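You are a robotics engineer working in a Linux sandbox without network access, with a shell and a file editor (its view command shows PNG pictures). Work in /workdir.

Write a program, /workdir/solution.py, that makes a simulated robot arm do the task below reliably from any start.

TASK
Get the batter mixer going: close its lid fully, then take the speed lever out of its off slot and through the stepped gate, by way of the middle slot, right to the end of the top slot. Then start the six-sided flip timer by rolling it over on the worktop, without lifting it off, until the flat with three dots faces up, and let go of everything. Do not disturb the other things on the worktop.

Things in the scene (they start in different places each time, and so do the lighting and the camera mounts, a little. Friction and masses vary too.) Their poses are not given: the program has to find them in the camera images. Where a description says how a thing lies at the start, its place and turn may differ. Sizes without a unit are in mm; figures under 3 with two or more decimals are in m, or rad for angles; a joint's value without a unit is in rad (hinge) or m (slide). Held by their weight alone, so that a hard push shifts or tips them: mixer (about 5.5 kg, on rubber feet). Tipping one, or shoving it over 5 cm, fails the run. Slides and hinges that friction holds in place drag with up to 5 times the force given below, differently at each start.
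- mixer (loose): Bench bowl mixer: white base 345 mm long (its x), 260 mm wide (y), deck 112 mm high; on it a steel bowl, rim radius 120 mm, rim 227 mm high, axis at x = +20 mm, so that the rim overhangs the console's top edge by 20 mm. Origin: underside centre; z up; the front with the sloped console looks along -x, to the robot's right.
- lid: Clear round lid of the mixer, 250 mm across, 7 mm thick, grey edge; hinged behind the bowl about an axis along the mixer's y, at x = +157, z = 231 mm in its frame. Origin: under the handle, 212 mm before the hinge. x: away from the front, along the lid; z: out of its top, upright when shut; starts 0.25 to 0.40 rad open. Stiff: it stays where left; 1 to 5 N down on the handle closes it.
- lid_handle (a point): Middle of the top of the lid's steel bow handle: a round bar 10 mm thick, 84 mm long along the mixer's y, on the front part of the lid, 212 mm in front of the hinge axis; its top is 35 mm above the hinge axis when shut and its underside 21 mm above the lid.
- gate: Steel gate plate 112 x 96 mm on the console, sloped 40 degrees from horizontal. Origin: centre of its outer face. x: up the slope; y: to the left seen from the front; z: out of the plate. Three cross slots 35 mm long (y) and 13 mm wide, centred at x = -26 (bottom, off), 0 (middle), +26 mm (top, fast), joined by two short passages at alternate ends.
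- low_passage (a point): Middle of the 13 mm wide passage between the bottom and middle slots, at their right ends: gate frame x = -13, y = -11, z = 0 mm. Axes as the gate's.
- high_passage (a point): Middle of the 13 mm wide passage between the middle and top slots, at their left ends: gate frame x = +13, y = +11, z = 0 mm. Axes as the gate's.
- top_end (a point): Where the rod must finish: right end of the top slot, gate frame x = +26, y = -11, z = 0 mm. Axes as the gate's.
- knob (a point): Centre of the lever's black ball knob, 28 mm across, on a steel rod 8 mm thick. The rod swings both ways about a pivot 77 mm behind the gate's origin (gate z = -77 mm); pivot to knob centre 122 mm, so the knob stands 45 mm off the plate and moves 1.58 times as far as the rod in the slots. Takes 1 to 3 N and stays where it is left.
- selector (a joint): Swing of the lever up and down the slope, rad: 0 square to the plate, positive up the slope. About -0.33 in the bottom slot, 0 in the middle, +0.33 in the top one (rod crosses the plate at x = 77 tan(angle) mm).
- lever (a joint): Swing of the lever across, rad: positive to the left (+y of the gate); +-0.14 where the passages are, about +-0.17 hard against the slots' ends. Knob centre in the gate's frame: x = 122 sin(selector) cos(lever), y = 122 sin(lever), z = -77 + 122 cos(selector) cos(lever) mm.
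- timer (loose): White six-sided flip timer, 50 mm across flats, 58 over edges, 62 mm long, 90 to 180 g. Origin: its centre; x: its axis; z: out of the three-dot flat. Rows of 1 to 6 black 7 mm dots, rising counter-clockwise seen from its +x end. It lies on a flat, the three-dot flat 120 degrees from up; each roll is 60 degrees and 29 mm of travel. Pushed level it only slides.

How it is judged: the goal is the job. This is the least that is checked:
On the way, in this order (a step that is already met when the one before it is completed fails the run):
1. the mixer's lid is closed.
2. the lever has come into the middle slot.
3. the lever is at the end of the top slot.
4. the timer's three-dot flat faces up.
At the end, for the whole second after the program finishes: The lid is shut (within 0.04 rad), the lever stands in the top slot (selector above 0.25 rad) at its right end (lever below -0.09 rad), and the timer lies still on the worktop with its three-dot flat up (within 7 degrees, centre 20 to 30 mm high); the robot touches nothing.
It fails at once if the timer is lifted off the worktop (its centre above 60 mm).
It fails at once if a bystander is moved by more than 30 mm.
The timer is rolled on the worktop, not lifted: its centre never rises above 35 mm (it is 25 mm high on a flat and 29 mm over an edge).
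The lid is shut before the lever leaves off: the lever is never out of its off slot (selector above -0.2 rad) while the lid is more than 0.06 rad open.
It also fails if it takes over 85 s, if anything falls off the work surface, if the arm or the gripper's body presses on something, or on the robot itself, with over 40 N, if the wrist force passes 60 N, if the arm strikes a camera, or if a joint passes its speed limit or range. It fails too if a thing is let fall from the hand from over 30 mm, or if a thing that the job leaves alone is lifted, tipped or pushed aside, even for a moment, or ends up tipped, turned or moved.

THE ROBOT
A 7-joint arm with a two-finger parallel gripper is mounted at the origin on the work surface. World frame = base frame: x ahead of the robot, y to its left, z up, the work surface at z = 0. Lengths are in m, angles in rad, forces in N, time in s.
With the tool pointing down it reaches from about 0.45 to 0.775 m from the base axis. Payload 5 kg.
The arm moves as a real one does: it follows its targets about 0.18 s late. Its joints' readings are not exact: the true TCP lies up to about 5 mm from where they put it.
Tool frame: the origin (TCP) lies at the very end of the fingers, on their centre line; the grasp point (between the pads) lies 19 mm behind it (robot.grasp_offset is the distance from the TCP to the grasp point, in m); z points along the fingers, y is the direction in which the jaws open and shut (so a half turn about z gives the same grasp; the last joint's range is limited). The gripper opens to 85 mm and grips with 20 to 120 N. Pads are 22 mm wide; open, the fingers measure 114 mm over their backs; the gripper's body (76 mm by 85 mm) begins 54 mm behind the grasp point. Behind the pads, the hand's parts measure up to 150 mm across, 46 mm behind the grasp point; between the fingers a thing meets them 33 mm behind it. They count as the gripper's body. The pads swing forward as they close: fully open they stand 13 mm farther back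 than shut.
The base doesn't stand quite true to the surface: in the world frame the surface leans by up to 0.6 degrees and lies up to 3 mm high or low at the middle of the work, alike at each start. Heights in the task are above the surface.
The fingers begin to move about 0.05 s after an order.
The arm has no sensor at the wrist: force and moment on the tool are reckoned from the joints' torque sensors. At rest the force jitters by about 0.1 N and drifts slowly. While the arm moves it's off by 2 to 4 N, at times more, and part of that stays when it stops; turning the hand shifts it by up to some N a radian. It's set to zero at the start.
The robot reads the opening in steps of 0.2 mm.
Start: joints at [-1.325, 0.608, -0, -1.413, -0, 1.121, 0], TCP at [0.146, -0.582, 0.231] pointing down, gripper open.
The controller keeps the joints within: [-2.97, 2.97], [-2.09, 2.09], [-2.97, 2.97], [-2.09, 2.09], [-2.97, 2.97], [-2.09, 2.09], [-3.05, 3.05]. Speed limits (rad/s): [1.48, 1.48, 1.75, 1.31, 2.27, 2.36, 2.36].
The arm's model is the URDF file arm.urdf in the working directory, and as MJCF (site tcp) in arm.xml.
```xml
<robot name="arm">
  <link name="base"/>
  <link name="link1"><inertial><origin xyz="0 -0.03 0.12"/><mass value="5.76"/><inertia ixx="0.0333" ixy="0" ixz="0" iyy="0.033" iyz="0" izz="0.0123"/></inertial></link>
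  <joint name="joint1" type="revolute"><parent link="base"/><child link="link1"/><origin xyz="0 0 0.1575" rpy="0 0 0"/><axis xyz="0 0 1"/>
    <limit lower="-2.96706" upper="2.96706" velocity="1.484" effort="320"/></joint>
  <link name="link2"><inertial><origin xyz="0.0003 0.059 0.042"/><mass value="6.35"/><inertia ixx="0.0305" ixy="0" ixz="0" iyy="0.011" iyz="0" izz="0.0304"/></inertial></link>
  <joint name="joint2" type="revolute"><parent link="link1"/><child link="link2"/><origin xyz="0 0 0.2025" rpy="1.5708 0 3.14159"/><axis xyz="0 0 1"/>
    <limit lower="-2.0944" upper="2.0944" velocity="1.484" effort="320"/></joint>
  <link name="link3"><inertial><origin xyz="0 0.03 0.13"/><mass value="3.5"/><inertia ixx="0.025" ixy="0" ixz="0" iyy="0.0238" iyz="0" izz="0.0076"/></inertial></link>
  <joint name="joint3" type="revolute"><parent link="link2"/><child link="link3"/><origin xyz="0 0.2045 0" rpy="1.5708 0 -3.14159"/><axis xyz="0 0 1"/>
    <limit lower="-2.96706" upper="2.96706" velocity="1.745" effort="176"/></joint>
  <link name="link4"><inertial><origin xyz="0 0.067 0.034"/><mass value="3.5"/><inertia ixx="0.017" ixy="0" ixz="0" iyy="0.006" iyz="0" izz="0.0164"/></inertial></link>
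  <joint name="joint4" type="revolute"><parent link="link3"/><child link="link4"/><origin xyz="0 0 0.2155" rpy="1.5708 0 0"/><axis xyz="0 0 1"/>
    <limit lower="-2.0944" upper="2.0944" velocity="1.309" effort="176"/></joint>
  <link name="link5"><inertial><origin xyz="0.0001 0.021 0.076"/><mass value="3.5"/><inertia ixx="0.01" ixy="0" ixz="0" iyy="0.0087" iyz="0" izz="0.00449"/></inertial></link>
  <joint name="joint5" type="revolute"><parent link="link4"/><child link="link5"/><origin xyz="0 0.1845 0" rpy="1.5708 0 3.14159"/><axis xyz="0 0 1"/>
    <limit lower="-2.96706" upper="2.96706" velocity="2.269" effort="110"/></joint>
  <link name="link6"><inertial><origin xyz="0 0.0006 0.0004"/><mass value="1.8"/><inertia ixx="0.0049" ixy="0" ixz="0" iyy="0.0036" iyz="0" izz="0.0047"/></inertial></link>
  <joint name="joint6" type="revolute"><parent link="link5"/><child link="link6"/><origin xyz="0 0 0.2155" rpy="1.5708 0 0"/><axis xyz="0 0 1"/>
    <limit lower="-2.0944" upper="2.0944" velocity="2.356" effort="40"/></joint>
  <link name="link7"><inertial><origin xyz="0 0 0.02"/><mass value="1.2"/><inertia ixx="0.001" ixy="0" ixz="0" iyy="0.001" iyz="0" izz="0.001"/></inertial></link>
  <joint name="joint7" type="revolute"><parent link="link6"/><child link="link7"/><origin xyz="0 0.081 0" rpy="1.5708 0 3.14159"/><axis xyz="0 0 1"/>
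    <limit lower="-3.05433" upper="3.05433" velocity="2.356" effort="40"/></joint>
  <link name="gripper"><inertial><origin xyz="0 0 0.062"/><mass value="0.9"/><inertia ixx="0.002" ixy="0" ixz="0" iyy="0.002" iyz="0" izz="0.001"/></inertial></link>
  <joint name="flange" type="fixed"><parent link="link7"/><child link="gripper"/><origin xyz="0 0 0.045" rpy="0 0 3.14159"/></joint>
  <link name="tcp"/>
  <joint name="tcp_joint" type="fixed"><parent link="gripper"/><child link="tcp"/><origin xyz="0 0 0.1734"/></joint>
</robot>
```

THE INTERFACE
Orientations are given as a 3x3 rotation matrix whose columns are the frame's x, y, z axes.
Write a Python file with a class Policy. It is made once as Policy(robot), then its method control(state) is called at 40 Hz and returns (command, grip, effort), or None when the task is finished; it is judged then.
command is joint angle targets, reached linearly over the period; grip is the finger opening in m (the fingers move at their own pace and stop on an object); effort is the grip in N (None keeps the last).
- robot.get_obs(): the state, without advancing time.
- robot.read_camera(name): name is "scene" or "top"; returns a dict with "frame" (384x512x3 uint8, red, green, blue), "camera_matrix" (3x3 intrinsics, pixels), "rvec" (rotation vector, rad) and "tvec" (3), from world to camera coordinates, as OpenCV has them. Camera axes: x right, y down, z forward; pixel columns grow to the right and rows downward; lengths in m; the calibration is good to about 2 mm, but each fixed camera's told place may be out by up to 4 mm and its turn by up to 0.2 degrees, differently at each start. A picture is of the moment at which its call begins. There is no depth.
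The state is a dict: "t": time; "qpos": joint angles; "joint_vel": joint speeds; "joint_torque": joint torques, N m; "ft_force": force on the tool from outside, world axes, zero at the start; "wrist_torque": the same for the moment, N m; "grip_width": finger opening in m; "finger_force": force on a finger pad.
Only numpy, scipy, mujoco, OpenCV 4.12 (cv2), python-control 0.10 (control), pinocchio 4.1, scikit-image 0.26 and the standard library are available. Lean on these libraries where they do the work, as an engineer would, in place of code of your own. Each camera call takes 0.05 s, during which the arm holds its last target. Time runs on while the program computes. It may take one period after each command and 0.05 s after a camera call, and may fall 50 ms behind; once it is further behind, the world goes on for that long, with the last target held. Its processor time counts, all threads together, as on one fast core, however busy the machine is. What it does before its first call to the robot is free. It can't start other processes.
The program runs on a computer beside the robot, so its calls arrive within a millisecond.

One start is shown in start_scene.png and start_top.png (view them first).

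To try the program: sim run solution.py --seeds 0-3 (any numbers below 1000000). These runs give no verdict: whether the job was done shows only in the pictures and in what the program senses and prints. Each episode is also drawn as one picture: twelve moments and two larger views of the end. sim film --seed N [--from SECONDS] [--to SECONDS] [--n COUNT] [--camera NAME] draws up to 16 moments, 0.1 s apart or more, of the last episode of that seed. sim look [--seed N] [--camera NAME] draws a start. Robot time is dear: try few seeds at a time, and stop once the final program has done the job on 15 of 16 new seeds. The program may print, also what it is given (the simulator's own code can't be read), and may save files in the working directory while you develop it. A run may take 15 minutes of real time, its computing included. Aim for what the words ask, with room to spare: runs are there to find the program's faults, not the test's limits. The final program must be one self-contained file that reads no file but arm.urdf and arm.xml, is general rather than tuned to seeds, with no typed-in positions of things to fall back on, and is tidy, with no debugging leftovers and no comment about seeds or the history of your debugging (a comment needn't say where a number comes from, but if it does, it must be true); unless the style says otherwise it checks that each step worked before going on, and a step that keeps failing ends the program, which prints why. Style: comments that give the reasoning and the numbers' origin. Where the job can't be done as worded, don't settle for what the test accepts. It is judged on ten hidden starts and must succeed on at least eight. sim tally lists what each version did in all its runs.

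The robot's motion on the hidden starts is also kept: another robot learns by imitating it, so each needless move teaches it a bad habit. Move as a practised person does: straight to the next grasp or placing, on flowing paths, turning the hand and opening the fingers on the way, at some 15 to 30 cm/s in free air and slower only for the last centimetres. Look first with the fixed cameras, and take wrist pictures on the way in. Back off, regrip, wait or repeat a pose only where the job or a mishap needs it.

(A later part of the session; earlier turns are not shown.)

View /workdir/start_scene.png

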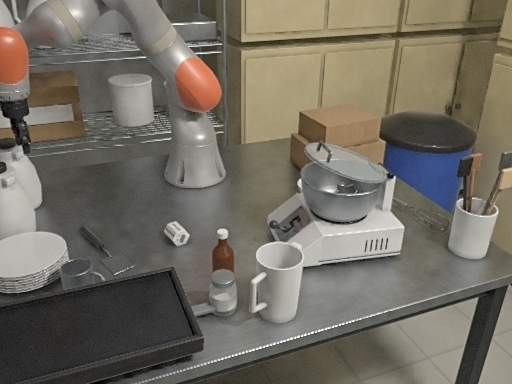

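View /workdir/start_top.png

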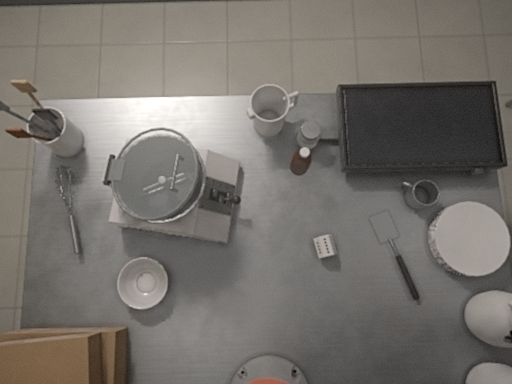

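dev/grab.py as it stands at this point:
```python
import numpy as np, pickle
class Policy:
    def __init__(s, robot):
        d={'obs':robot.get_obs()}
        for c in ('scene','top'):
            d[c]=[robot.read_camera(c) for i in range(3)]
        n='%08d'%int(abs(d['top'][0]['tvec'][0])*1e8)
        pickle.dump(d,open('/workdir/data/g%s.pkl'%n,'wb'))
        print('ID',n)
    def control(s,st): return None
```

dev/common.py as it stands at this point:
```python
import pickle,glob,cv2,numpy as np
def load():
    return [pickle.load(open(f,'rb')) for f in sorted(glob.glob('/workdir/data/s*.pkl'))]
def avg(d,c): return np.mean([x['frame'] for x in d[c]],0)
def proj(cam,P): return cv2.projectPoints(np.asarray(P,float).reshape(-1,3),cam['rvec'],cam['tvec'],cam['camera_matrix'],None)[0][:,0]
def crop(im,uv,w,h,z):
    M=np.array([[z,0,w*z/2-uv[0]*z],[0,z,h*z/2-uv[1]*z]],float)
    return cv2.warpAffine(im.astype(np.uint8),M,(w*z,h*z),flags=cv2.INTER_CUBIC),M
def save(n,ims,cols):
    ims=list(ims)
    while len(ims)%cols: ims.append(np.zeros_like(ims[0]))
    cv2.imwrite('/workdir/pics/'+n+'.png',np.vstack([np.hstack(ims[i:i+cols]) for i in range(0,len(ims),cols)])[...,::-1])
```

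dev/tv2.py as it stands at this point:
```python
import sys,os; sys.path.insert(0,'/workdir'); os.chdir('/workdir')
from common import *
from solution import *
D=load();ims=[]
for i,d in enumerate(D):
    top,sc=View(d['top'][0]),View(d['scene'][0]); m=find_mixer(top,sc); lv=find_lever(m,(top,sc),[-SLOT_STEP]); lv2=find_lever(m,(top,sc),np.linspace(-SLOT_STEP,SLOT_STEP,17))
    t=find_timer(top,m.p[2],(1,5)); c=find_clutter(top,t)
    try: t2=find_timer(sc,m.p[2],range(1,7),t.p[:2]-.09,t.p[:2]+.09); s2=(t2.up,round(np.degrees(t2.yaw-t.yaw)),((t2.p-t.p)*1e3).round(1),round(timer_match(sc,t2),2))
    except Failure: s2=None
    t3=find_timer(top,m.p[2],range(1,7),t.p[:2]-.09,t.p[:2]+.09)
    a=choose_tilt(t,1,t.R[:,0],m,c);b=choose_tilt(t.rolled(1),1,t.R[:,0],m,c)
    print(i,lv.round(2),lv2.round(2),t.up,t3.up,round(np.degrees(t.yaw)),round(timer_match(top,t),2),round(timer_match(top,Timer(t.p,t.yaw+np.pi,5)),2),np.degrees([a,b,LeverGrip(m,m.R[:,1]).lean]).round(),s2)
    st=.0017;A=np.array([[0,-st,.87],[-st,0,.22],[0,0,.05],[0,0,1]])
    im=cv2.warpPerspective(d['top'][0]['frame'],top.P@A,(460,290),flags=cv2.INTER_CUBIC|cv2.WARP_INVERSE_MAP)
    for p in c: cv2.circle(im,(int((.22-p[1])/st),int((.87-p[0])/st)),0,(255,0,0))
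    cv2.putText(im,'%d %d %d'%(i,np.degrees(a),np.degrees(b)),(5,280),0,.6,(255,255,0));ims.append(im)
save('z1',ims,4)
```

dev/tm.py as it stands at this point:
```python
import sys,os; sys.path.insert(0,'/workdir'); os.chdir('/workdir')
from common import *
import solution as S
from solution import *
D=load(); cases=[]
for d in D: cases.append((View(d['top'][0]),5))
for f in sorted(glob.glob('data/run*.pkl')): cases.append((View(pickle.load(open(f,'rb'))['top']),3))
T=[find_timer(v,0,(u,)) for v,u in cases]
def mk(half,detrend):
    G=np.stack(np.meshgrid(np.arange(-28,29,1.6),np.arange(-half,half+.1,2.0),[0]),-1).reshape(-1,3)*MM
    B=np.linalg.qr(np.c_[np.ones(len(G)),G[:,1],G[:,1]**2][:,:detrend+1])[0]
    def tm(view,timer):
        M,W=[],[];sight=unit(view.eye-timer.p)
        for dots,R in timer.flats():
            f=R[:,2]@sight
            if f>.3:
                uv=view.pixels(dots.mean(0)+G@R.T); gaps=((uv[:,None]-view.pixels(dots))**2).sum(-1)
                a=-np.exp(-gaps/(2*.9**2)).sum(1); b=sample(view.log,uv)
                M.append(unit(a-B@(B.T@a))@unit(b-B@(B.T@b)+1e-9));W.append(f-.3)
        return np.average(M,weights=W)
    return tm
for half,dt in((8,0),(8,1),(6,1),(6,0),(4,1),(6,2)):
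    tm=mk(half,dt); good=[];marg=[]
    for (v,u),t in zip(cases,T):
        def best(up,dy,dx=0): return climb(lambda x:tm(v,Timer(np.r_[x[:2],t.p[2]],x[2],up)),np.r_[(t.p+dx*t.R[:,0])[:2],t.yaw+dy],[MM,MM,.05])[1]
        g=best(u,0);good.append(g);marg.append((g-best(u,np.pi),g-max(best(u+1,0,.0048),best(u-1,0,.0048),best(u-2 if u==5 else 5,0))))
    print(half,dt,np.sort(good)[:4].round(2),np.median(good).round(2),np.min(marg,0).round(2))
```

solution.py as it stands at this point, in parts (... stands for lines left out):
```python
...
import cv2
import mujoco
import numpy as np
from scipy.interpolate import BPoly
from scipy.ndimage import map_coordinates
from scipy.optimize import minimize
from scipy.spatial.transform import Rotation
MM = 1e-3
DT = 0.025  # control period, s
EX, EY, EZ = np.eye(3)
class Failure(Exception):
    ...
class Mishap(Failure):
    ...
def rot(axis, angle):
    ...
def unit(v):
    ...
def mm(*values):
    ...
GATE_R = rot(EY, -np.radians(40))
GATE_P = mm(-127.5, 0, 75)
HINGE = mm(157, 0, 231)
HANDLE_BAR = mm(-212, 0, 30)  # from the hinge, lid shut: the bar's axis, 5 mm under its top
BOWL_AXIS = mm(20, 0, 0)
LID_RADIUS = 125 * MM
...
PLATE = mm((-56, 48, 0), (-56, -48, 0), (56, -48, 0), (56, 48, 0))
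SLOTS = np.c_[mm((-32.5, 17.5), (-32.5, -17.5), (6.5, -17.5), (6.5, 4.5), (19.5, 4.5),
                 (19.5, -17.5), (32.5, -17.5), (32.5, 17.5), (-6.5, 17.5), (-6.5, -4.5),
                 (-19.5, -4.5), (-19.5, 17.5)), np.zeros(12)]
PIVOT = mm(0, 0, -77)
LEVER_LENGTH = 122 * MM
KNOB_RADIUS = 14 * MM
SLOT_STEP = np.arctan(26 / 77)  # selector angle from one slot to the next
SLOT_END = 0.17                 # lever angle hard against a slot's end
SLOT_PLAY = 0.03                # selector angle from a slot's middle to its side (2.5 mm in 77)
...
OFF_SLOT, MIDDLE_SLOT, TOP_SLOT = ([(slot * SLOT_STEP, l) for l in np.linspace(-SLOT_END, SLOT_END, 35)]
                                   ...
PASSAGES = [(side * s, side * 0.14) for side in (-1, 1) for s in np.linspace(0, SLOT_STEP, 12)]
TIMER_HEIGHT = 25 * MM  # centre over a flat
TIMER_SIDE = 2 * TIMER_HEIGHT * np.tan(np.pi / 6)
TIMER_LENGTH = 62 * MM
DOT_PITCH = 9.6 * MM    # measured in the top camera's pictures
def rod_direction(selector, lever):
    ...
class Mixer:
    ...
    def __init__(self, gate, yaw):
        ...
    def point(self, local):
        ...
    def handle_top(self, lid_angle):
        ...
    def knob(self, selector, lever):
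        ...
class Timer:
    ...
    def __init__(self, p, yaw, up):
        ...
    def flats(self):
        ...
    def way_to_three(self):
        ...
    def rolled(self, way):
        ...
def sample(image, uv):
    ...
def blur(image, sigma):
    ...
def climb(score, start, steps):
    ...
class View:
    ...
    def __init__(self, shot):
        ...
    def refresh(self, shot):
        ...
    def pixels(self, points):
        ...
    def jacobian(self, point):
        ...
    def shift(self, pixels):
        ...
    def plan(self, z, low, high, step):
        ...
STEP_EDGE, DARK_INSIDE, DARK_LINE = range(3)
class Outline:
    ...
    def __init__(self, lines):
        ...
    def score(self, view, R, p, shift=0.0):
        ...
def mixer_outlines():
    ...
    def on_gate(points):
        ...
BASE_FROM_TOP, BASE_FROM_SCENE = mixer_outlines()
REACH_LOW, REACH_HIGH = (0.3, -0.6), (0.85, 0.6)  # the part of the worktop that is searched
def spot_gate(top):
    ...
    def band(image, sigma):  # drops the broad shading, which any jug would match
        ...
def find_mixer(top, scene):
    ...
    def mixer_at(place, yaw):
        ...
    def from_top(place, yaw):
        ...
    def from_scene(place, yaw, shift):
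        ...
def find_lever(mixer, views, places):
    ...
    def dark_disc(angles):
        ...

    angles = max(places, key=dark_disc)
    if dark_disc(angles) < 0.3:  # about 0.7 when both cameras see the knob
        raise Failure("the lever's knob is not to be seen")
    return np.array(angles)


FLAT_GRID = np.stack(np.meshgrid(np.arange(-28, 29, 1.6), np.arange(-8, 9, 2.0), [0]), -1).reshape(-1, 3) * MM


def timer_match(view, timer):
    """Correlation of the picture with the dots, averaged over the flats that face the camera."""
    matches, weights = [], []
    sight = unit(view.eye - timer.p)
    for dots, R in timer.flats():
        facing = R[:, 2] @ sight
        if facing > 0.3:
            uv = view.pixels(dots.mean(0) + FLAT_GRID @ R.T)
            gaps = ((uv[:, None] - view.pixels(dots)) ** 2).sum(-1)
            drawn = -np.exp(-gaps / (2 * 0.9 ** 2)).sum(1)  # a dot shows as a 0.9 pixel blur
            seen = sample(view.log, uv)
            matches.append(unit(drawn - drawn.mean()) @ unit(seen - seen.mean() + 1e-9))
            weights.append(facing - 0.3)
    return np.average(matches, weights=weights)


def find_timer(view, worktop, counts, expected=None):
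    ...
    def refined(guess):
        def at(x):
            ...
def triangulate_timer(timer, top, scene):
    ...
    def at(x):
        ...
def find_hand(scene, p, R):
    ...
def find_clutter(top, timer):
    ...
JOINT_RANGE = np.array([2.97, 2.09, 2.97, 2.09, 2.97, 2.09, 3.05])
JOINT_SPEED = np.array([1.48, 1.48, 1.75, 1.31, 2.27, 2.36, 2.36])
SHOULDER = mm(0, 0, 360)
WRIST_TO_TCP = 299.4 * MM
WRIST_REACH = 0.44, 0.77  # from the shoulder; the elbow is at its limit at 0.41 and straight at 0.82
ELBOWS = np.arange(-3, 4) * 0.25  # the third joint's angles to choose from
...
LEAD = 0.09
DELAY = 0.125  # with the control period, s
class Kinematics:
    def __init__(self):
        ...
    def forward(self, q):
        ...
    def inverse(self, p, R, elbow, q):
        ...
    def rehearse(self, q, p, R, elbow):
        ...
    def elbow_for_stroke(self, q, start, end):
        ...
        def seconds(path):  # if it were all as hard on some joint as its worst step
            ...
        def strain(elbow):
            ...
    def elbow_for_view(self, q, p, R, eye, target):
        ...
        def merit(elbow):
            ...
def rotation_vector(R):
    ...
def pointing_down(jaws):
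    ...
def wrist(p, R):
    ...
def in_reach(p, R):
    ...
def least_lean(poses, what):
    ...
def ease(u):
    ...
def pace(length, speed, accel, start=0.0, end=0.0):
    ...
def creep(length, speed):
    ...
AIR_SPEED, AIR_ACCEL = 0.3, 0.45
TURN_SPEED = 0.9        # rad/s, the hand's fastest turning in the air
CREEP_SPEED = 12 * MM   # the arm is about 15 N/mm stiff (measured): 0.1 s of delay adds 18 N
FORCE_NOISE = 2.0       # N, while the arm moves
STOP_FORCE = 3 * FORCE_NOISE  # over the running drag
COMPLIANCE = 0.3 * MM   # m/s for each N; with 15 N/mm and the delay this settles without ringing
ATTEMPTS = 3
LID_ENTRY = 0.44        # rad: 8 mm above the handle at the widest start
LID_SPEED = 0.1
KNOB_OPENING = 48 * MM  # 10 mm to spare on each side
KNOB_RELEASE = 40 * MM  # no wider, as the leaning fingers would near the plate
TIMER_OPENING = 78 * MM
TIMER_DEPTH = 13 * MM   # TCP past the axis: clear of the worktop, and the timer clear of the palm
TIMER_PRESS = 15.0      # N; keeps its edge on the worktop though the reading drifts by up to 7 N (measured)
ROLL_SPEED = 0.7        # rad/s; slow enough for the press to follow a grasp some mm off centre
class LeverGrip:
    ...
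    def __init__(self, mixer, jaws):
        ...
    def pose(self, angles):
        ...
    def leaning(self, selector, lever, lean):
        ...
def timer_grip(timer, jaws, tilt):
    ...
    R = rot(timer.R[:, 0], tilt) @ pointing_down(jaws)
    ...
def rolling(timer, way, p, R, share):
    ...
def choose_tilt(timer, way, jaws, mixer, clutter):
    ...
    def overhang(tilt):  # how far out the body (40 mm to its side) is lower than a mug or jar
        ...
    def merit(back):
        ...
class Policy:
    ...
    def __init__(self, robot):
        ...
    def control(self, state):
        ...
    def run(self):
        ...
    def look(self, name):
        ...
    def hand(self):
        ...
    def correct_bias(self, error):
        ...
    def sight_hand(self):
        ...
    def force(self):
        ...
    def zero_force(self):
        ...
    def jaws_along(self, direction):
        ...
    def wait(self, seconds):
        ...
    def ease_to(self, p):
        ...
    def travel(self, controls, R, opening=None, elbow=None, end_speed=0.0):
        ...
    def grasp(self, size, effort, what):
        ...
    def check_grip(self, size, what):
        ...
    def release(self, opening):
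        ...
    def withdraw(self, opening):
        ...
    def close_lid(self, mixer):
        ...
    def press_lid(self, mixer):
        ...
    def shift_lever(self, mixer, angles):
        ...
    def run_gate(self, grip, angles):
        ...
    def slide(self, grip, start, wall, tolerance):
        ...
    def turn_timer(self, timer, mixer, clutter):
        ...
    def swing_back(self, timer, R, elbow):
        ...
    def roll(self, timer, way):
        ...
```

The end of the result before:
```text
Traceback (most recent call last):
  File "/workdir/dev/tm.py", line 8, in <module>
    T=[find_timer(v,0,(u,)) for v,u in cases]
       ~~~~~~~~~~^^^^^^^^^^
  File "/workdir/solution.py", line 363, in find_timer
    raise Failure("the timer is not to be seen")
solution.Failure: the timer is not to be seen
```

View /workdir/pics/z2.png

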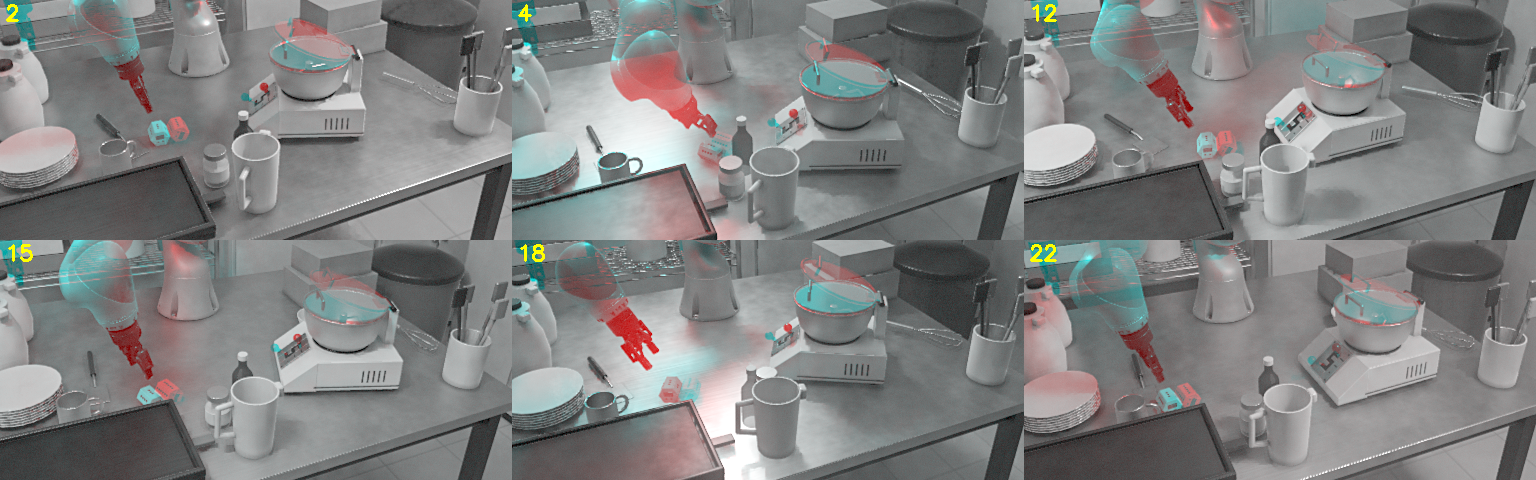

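```bash
cd /workdir; python - <<'E'
s=open('dev/tm.py').read()
s=s.replace("T=[find_timer(v,0,(u,)) for v,u in cases]","""T=[find_timer(v,0,(u,)) for v,u in cases[:24]]
for f,(v,u) in zip(sorted(glob.glob('data/run*.pkl')),cases[24:]):
    t=pickle.load(open(f,'rb'))['info']['find_timer'][-1]; T.append(find_timer(v,0,(3,),Timer(t['p'],t['yaw'],3)))
    try: find_timer(v,0,(3,))
    except Failure: print('global miss',f)
save('z1',[crop(np.dstack([np.exp(v.log)-20]*3),v.pixels(t.p),40,40,8)[0] for (v,u),t in zip(cases[24:],T[24:])],5)""").replace("if match","if match")
s=s.replace("D=load();","src=open('solution.py').read().replace('match < 0.75','match < 0.7'); exec(src); D=load();")
open('dev/tm.py','w').write(s)
E
cd dev; python tm.py
```

View /workdir/pics/z1.png

```text
global miss data/run12.pkl
8 0 [0.78 0.83 0.89 0.9 ] 0.94 [0.07 0.1 ]
8 1 [0.83 0.86 0.9  0.9 ] 0.94 [0.07 0.1 ]
6 1 [0.85 0.88 0.89 0.89] 0.94 [0.09 0.13]
6 0 [0.82 0.86 0.89 0.89] 0.94 [0.09 0.13]
4 1 [0.87 0.88 0.88 0.9 ] 0.93 [0.11 0.18]
6 2 [0.83 0.84 0.85 0.86] 0.91 [0.12 0.22]
```

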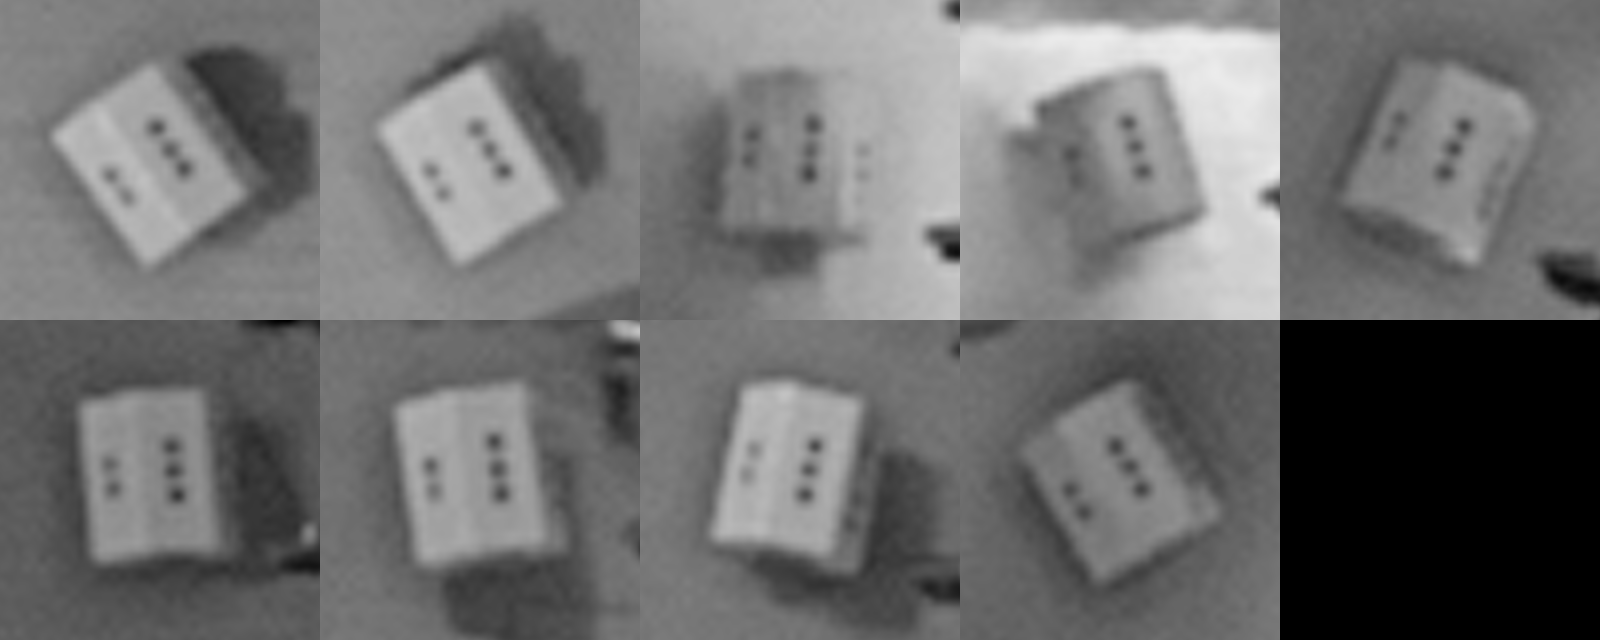

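```bash
cd /workdir; python - <<'E'
s=open('solution.py').read()
def rep(a,b):
    global s
    assert s.count(a)==1,a
    s=s.replace(a,b)
rep('''FLAT_GRID = np.stack(np.meshgrid(np.arange(-28, 29, 1.6), np.arange(-8, 9, 2.0), [0]), -1).reshape(-1, 3) * MM
''','''# Points on a strip along a flat's row of dots, and a basis for the shading across that strip.
FLAT_GRID = np.stack(np.meshgrid(np.arange(-28, 29, 1.6), np.arange(-4, 5, 2.0), [0]), -1).reshape(-1, 3) * MM
FLAT_SHADING = np.linalg.qr(np.vander(FLAT_GRID[:, 1], 2))[0]
''')
rep('''            seen = sample(view.log, uv)
            matches.append(unit(drawn - drawn.mean()) @ unit(seen - seen.mean() + 1e-9))
''','''            both = np.array([drawn, sample(view.log, uv)])
            drawn, seen = unit(both - both @ FLAT_SHADING @ FLAT_SHADING.T + 1e-9)
            matches.append(drawn @ seen)
''')
rep("[:120]","[:250]")
open('solution.py','w').write(s)
s=open('dev/grab.py').read().replace("range(3)","range(1)"); open('dev/grab.py','w').write(s)
E
sim run dev/grab.py --seeds 24-63 > dev/grab.log; python - <<'E'
import re,os
for s,i in re.findall(r'seed (\d+):.*?ID (\d+)',open('dev/grab.log').read(),re.S): os.rename(f'data/g{i}.pkl',f'data/s{int(s):02d}.pkl')
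E
cat > dev/tv2.py <<'E'
import sys,os; sys.path.insert(0,'/workdir'); os.chdir('/workdir')
from common import *
from solution import *
D=load();ims=[];np.set_printoptions(precision=3,suppress=True)
for i,d in enumerate(D):
  try:
    top,sc=View(d['top'][0]),View(d['scene'][0]); P0=sc.P.copy(); m=find_mixer(top,sc); lv=find_lever(m,(top,sc),OFF_SLOT); lv2=find_lever(m,(top,sc),OFF_SLOT+MIDDLE_SLOT+TOP_SLOT+PASSAGES)
    t=find_timer(top,m.p[2],(1,5)); t2=triangulate_timer(t,top,sc); c=find_clutter(top,t2)
    a=choose_tilt(t2,1,t.R[:,0],m,c);b=choose_tilt(t2.rolled(1),1,t.R[:,0],m,c)
    print(i,m.gate,round(np.degrees(m.yaw)),'%.2f %.2f'%(BASE_FROM_TOP.score(top,m.R,m.p),BASE_FROM_SCENE.score(sc,m.R,m.p)),lv.round(2),np.allclose(lv,lv2),t.up,t.p[:2],round(np.degrees(t.yaw)),'%.2f %.2f %.2f dz %.1f'%(timer_match(top,t),timer_match(top,Timer(t.p,t.yaw+np.pi,5)),timer_match(sc,t2),(t2.p-t.p)[2]*1e3),np.degrees([a,b,LeverGrip(m,m.R[:,1]).lean]).round())
    if i>=24:
        st=.0022;A=np.array([[0,-st,.85],[-st,0,.25],[0,0,.05],[0,0,1]])
        im=cv2.warpPerspective(d['top'][0]['frame'],top.P@A,(360,210),flags=cv2.INTER_CUBIC|cv2.WARP_INVERSE_MAP)
        px=lambda p:np.c_[(.25-p[:,1])/st,(.85-p[:,0])/st].astype(np.int32)
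        cv2.polylines(im,[px(mm((-75,30,0),(75,30,0),(75,-90,0),(-75,-90,0))@t.R.T+t.p)],True,(255,0,0))
        cv2.polylines(im,[px(mm((-180,85,0),(-240,85,0),(-240,-85,0),(-180,-85,0))@m.R.T+m.p)],True,(0,255,0))
        cv2.putText(im,'%d %.0f %.0f'%(i,np.degrees(a),np.degrees(b)),(5,200),0,.5,(255,255,0));ims.append(im)
  except Failure as e: print(i,'FAIL',e)
save('z1',ims,5)
E
cd dev; python tv2.py
```

View /workdir/pics/z1.png

```text
0 [0.529 0.168 0.081] 66 0.57 0.55 [-0.33  0.09] True 5 [ 0.495 -0.138] 34 0.93 0.76 0.88 dz -2.6 [-20. -30. -12.]
1 [0.632 0.148 0.075] 90 0.56 0.67 [-0.33  0.13] True 5 [ 0.471 -0.136] 27 0.95 0.76 0.88 dz -3.9 [-15. -25.   0.]
2 [0.488 0.07  0.078] 67 0.53 0.58 [-0.33  0.02] True 5 [ 0.469 -0.206] 358 0.95 0.76 0.89 dz -5.3 [-35. -45. -18.]
3 [0.562 0.155 0.076] 81 0.55 0.68 [-0.33  0.07] True 5 [ 0.543 -0.116] 349 0.92 0.66 0.85 dz -0.9 [-30. -30.   0.]
4 [0.611 0.089 0.077] 68 0.59 0.61 [-0.33  0.12] True 5 [ 0.546 -0.098] 35 0.93 0.73 0.88 dz -1.0 [-30. -30.   0.]
5 [0.531 0.221 0.077] 75 0.62 0.74 [-0.33  0.06] True 5 [ 0.481 -0.234] 6 0.95 0.76 0.82 dz -4.3 [-30. -30.  -6.]
6 [0.526 0.142 0.076] 84 0.60 0.60 [-0.33  0.1 ] True 5 [ 0.478 -0.134] 325 0.91 0.79 0.89 dz -1.3 [-30. -30.  -3.]
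7 [0.608 0.166 0.077] 71 0.53 0.63 [-0.33  0.  ] True 5 [ 0.504 -0.147] 344 0.90 0.72 0.90 dz -0.4 [-30. -30.   0.]
8 [0.587 0.19  0.074] 89 0.56 0.74 [-0.33  0.06] True 5 [ 0.509 -0.257] 335 0.90 0.74 0.90 dz -1.8 [-40. -45.   0.]
9 [0.663 0.134 0.079] 90 0.52 0.67 [-0.33  0.13] True 5 [ 0.575 -0.264] 349 0.94 0.76 0.95 dz -4.8 [-35. -45.   0.]
10 [0.595 0.075 0.076] 63 0.64 0.53 [-0.33  0.09] True 5 [ 0.548 -0.183] 24 0.94 0.72 0.89 dz -1.9 [-30. -30.   0.]
11 [0.486 0.198 0.076] 73 0.66 0.72 [-0.33  0.01] True 5 [ 0.51  -0.156] 337 0.88 0.72 0.88 dz -0.7 [-30. -30. -18.]
12 [0.585 0.065 0.073] 92 0.55 0.71 [-0.33  0.1 ] True 5 [ 0.553 -0.144] 349 0.95 0.75 0.90 dz -0.3 [-25. -30.   0.]
13 [0.59  0.196 0.076] 71 0.48 0.64 [-0.33  0.09] True 5 [ 0.494 -0.111] 352 0.91 0.75 0.86 dz -0.8 [-30. -30.   0.]
14 [0.656 0.184 0.077] 96 0.55 0.66 [-0.33  0.11] True 5 [ 0.515 -0.167] 25 0.93 0.77 0.87 dz -3.7 [-45. -45.   0.]
15 [0.564 0.171 0.075] 71 0.53 0.72 [-0.33  0.11] True 5 [ 0.569 -0.225] 18 0.94 0.78 0.91 dz -1.3 [-45. -45.   0.]
16 [0.54  0.187 0.075] 85 0.62 0.79 [-0.33  0.13] True 5 [ 0.497 -0.182] 335 0.91 0.77 0.89 dz -2.4 [-30. -30.   0.]
17 [0.601 0.133 0.074] 77 0.56 0.74 [-0.33  0.06] True 5 [ 0.491 -0.175] 339 0.92 0.72 0.89 dz -2.5 [-30. -40.   0.]
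18 [0.479 0.117 0.074] 61 0.71 0.64 [-0.33  0.1 ] True 5 [ 0.557 -0.219] 337 0.87 0.76 0.95 dz 0.1 [-30. -30. -27.]
19 [0.508 0.213 0.078] 71 0.56 0.67 [-0.33  0.13] True 5 [ 0.481 -0.255] 35 0.94 0.77 0.88 dz -1.1 [-25. -30. -15.]
20 [0.531 0.141 0.075] 76 0.65 0.71 [-0.33  0.01] True 5 [ 0.546 -0.222] 360 0.95 0.73 0.83 dz -0.4 [-35. -45.  -6.]
21 [0.537 0.169 0.078] 78 0.49 0.65 [-0.33  0.07] True 5 [ 0.528 -0.16 ] 337 0.90 0.78 0.89 dz -2.4 [-30. -30.  -3.]
22 [0.614 0.159 0.078] 91 0.44 0.56 [-0.33  0.13] True 5 [ 0.551 -0.268] 10 0.96 0.75 0.87 dz -3.7 [-45. -45.   0.]
23 [0.56  0.138 0.077] 66 0.53 0.64 [-0.33  0.04] True 5 [ 0.532 -0.177] 344 0.92 0.76 0.90 dz -2.5 [-10. -25.  -6.]
24 [0.523 0.113 0.073] 74 0.45 0.57 [-0.33  0.13] True 5 [ 0.449 -0.107] 29 0.94 0.76 0.88 dz 1.2 [ -5. -10.  -9.]
25 [0.525 0.05  0.074] 67 0.45 0.59 [-0.33  0.15] True 5 [ 0.591 -0.252] 14 0.96 0.76 0.55 dz 0.0 [-35. -45.  -9.]
26 [0.613 0.133 0.075] 86 0.55 0.69 [-0.33  0.09] True 5 [ 0.524 -0.152] 358 0.95 0.77 0.83 dz -2.4 [-30. -30.   0.]
27 [0.53  0.082 0.076] 67 0.55 0.60 [-0.33  0.  ] True 5 [ 0.543 -0.156] 2 0.93 0.77 0.87 dz -0.4 [-25. -30.  -9.]
28 [0.542 0.204 0.075] 76 0.58 0.66 [-0.33  0.13] True 5 [ 0.608 -0.134] 359 0.94 0.76 0.88 dz 0.1 [-35. -40.  -3.]
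29 [0.482 0.089 0.074] 70 0.45 0.57 [-0.33  0.06] True 5 [ 0.532 -0.197] 20 0.95 0.75 0.89 dz -0.3 [-30. -45. -18.]
30 [0.596 0.176 0.075] 83 0.45 0.74 [-0.33  0.06] True 5 [ 0.542 -0.224] 349 0.95 0.79 0.89 dz -0.4 [-40. -45.   0.]
31 [0.589 0.063 0.078] 78 0.59 0.57 [-0.33  0.01] True 5 [ 0.555 -0.099] 5 0.93 0.77 0.84 dz 0.2 [-10. -20.   0.]
32 [0.592 0.129 0.077] 76 0.55 0.64 [-0.33  0.15] True 5 [ 0.551 -0.175] 344 0.91 0.75 0.92 dz -1.4 [-30. -30.   0.]
33 [0.497 0.128 0.076] 68 0.63 0.57 [-0.33  0.11] True 5 [ 0.548 -0.192] 333 0.93 0.79 0.92 dz -1.1 [-30. -40. -18.]
34 [0.55  0.221 0.077] 85 0.59 0.68 [-0.33  0.13] True 5 [ 0.52  -0.239] 33 0.94 0.77 0.90 dz -1.2 [-40. -45.   0.]
35 [0.617 0.094 0.076] 84 0.50 0.63 [-0.33  0.06] True 5 [ 0.516 -0.136] 26 0.91 0.73 0.87 dz -1.3 [-30. -30.   0.]
36 [0.533 0.128 0.076] 77 0.50 0.68 [-0.33  0.07] True 5 [ 0.551 -0.186] 345 0.92 0.76 0.94 dz -1.7 [-30. -30.  -3.]
37 [0.623 0.187 0.075] 89 0.61 0.62 [-0.33  0.14] True 5 [ 0.472 -0.182] 42 0.96 0.77 0.90 dz -1.6 [-15. -20.   0.]
38 [0.519 0.079 0.076] 78 0.59 0.70 [-0.33  0.12] True 5 [ 0.552 -0.246] 319 0.92 0.74 0.89 dz 0.5 [-15. -20.  -6.]
39 [0.592 0.121 0.074] 74 0.54 0.61 [-0.33  0.03] True 5 [ 0.454 -0.18 ] 26 0.95 0.77 0.89 dz 0.0 [-15. -20.   0.]
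40 [0.562 0.133 0.076] 59 0.56 0.64 [-0.33  0.08] True 5 [ 0.482 -0.217] 325 0.93 0.77 0.90 dz -4.1 [-35. -45.  -9.]
41 [0.597 0.217 0.077] 87 0.47 0.69 [-0.33  0.07] True 5 [ 0.537 -0.151] 15 0.94 0.76 0.87 dz -3.3 [-45. -45.   0.]
42 [0.572 0.069 0.076] 83 0.48 0.71 [-0.33  0.11] True 5 [ 0.526 -0.205] 343 0.92 0.73 0.90 dz -1.5 [-40. -45.   0.]
43 [0.584 0.083 0.077] 89 0.60 0.59 [-0.33  0.1 ] True 5 [ 0.543 -0.216] 26 0.96 0.76 0.91 dz -2.7 [-40. -45.   0.]
44 [0.552 0.138 0.075] 94 0.46 0.57 [-0.33  0.02] True 5 [ 0.561 -0.157] 44 0.96 0.77 0.91 dz -0.6 [-40. -45.   0.]
45 [0.629 0.114 0.08 ] 83 0.59 0.72 [-0.33  0.11] True 5 [ 0.591 -0.17 ] 19 0.96 0.77 0.90 dz -1.3 [-45. -45.   0.]
46 [0.579 0.104 0.076] 80 0.65 0.58 [-0.33  0.08] True 5 [ 0.552 -0.189] 30 0.96 0.77 0.86 dz 0.0 [-45. -45.   0.]
47 [0.537 0.219 0.078] 74 0.54 0.56 [-0.33  0.03] True 5 [ 0.504 -0.144] 20 0.94 0.77 0.92 dz -4.6 [-30. -30.  -6.]
48 [0.577 0.195 0.078] 90 0.45 0.54 [-0.33  0.08] True 5 [ 0.515 -0.145] 322 0.92 0.73 0.91 dz -1.8 [-30. -30.   0.]
49 [0.562 0.102 0.077] 83 0.46 0.62 [-0.33  0.1 ] True 5 [ 0.574 -0.181] 41 0.92 0.73 0.90 dz -2.4 [-45. -45.   0.]
50 [0.584 0.155 0.076] 91 0.55 0.68 [-0.33  0.  ] True 5 [ 0.564 -0.205] 49 0.95 0.76 0.90 dz -1.3 [-40. -45.   0.]
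51 [0.524 0.103 0.077] 66 0.67 0.56 [-0.33  0.11] True 5 [ 0.492 -0.246] 25 0.96 0.77 0.89 dz -2.5 [-30. -40. -12.]
52 [0.542 0.137 0.076] 71 0.58 0.70 [-0.33  0.08] True 5 [ 0.433 -0.199] 31 0.91 0.76 0.89 dz -3.0 [ -5. -15.  -6.]
53 [0.595 0.175 0.077] 92 0.55 0.73 [-0.33  0.12] True 5 [ 0.589 -0.126] 352 0.90 0.71 0.86 dz -1.1 [ -5. -15.   0.]
54 [0.562 0.11  0.076] 83 0.52 0.61 [-0.33  0.09] True 5 [ 0.456 -0.182] 350 0.89 0.74 0.81 dz 0.8 [-30. -30.   0.]
55 [0.538 0.197 0.075] 73 0.71 0.54 [-0.33  0.11] True 5 [ 0.598 -0.193] 341 0.94 0.75 0.88 dz -2.3 [-20. -30.  -6.]
56 [0.615 0.089 0.077] 90 0.56 0.63 [-0.33  0.09] True 5 [ 0.535 -0.163] 327 0.91 0.75 0.87 dz -2.8 [-30. -30.   0.]
57 [0.602 0.167 0.077] 78 0.59 0.67 [-0.33  0.06] True 5 [ 0.504 -0.231] 334 0.94 0.73 0.88 dz -1.2 [-30. -30.   0.]
58 [0.569 0.143 0.077] 74 0.53 0.68 [-0.33  0.04] True 5 [ 0.532 -0.154] 16 0.95 0.76 0.87 dz 0.3 [-30. -35.   0.]
59 [0.518 0.149 0.079] 72 0.58 0.63 [-0.33 -0.01] True 5 [ 0.592 -0.2  ] 356 0.91 0.71 0.88 dz -1.7 [-35. -45. -12.]
60 [0.582 0.122 0.076] 97 0.57 0.58 [-0.33  0.14] True 5 [ 0.526 -0.246] 10 0.96 0.77 0.86 dz -1.0 [-45. -45.   0.]
61 [0.613 0.139 0.076] 88 0.48 0.59 [-0.33  0.1 ] True 5 [ 0.539 -0.189] 17 0.97 0.76 0.87 dz -1.3 [-30. -35.   0.]
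62 [0.619 0.15  0.073] 74 0.56 0.63 [-0.33  0.06] True 5 [ 0.504 -0.156] 20 0.85 0.72 0.84 dz -0.3 [-30. -30.   0.]
63 [0.524 0.136 0.075] 79 0.49 0.60 [-0.33  0.05] True 5 [ 0.452 -0.207] -7 0.94 0.77 0.89 dz -2.1 [-30. -30.  -6.]
```

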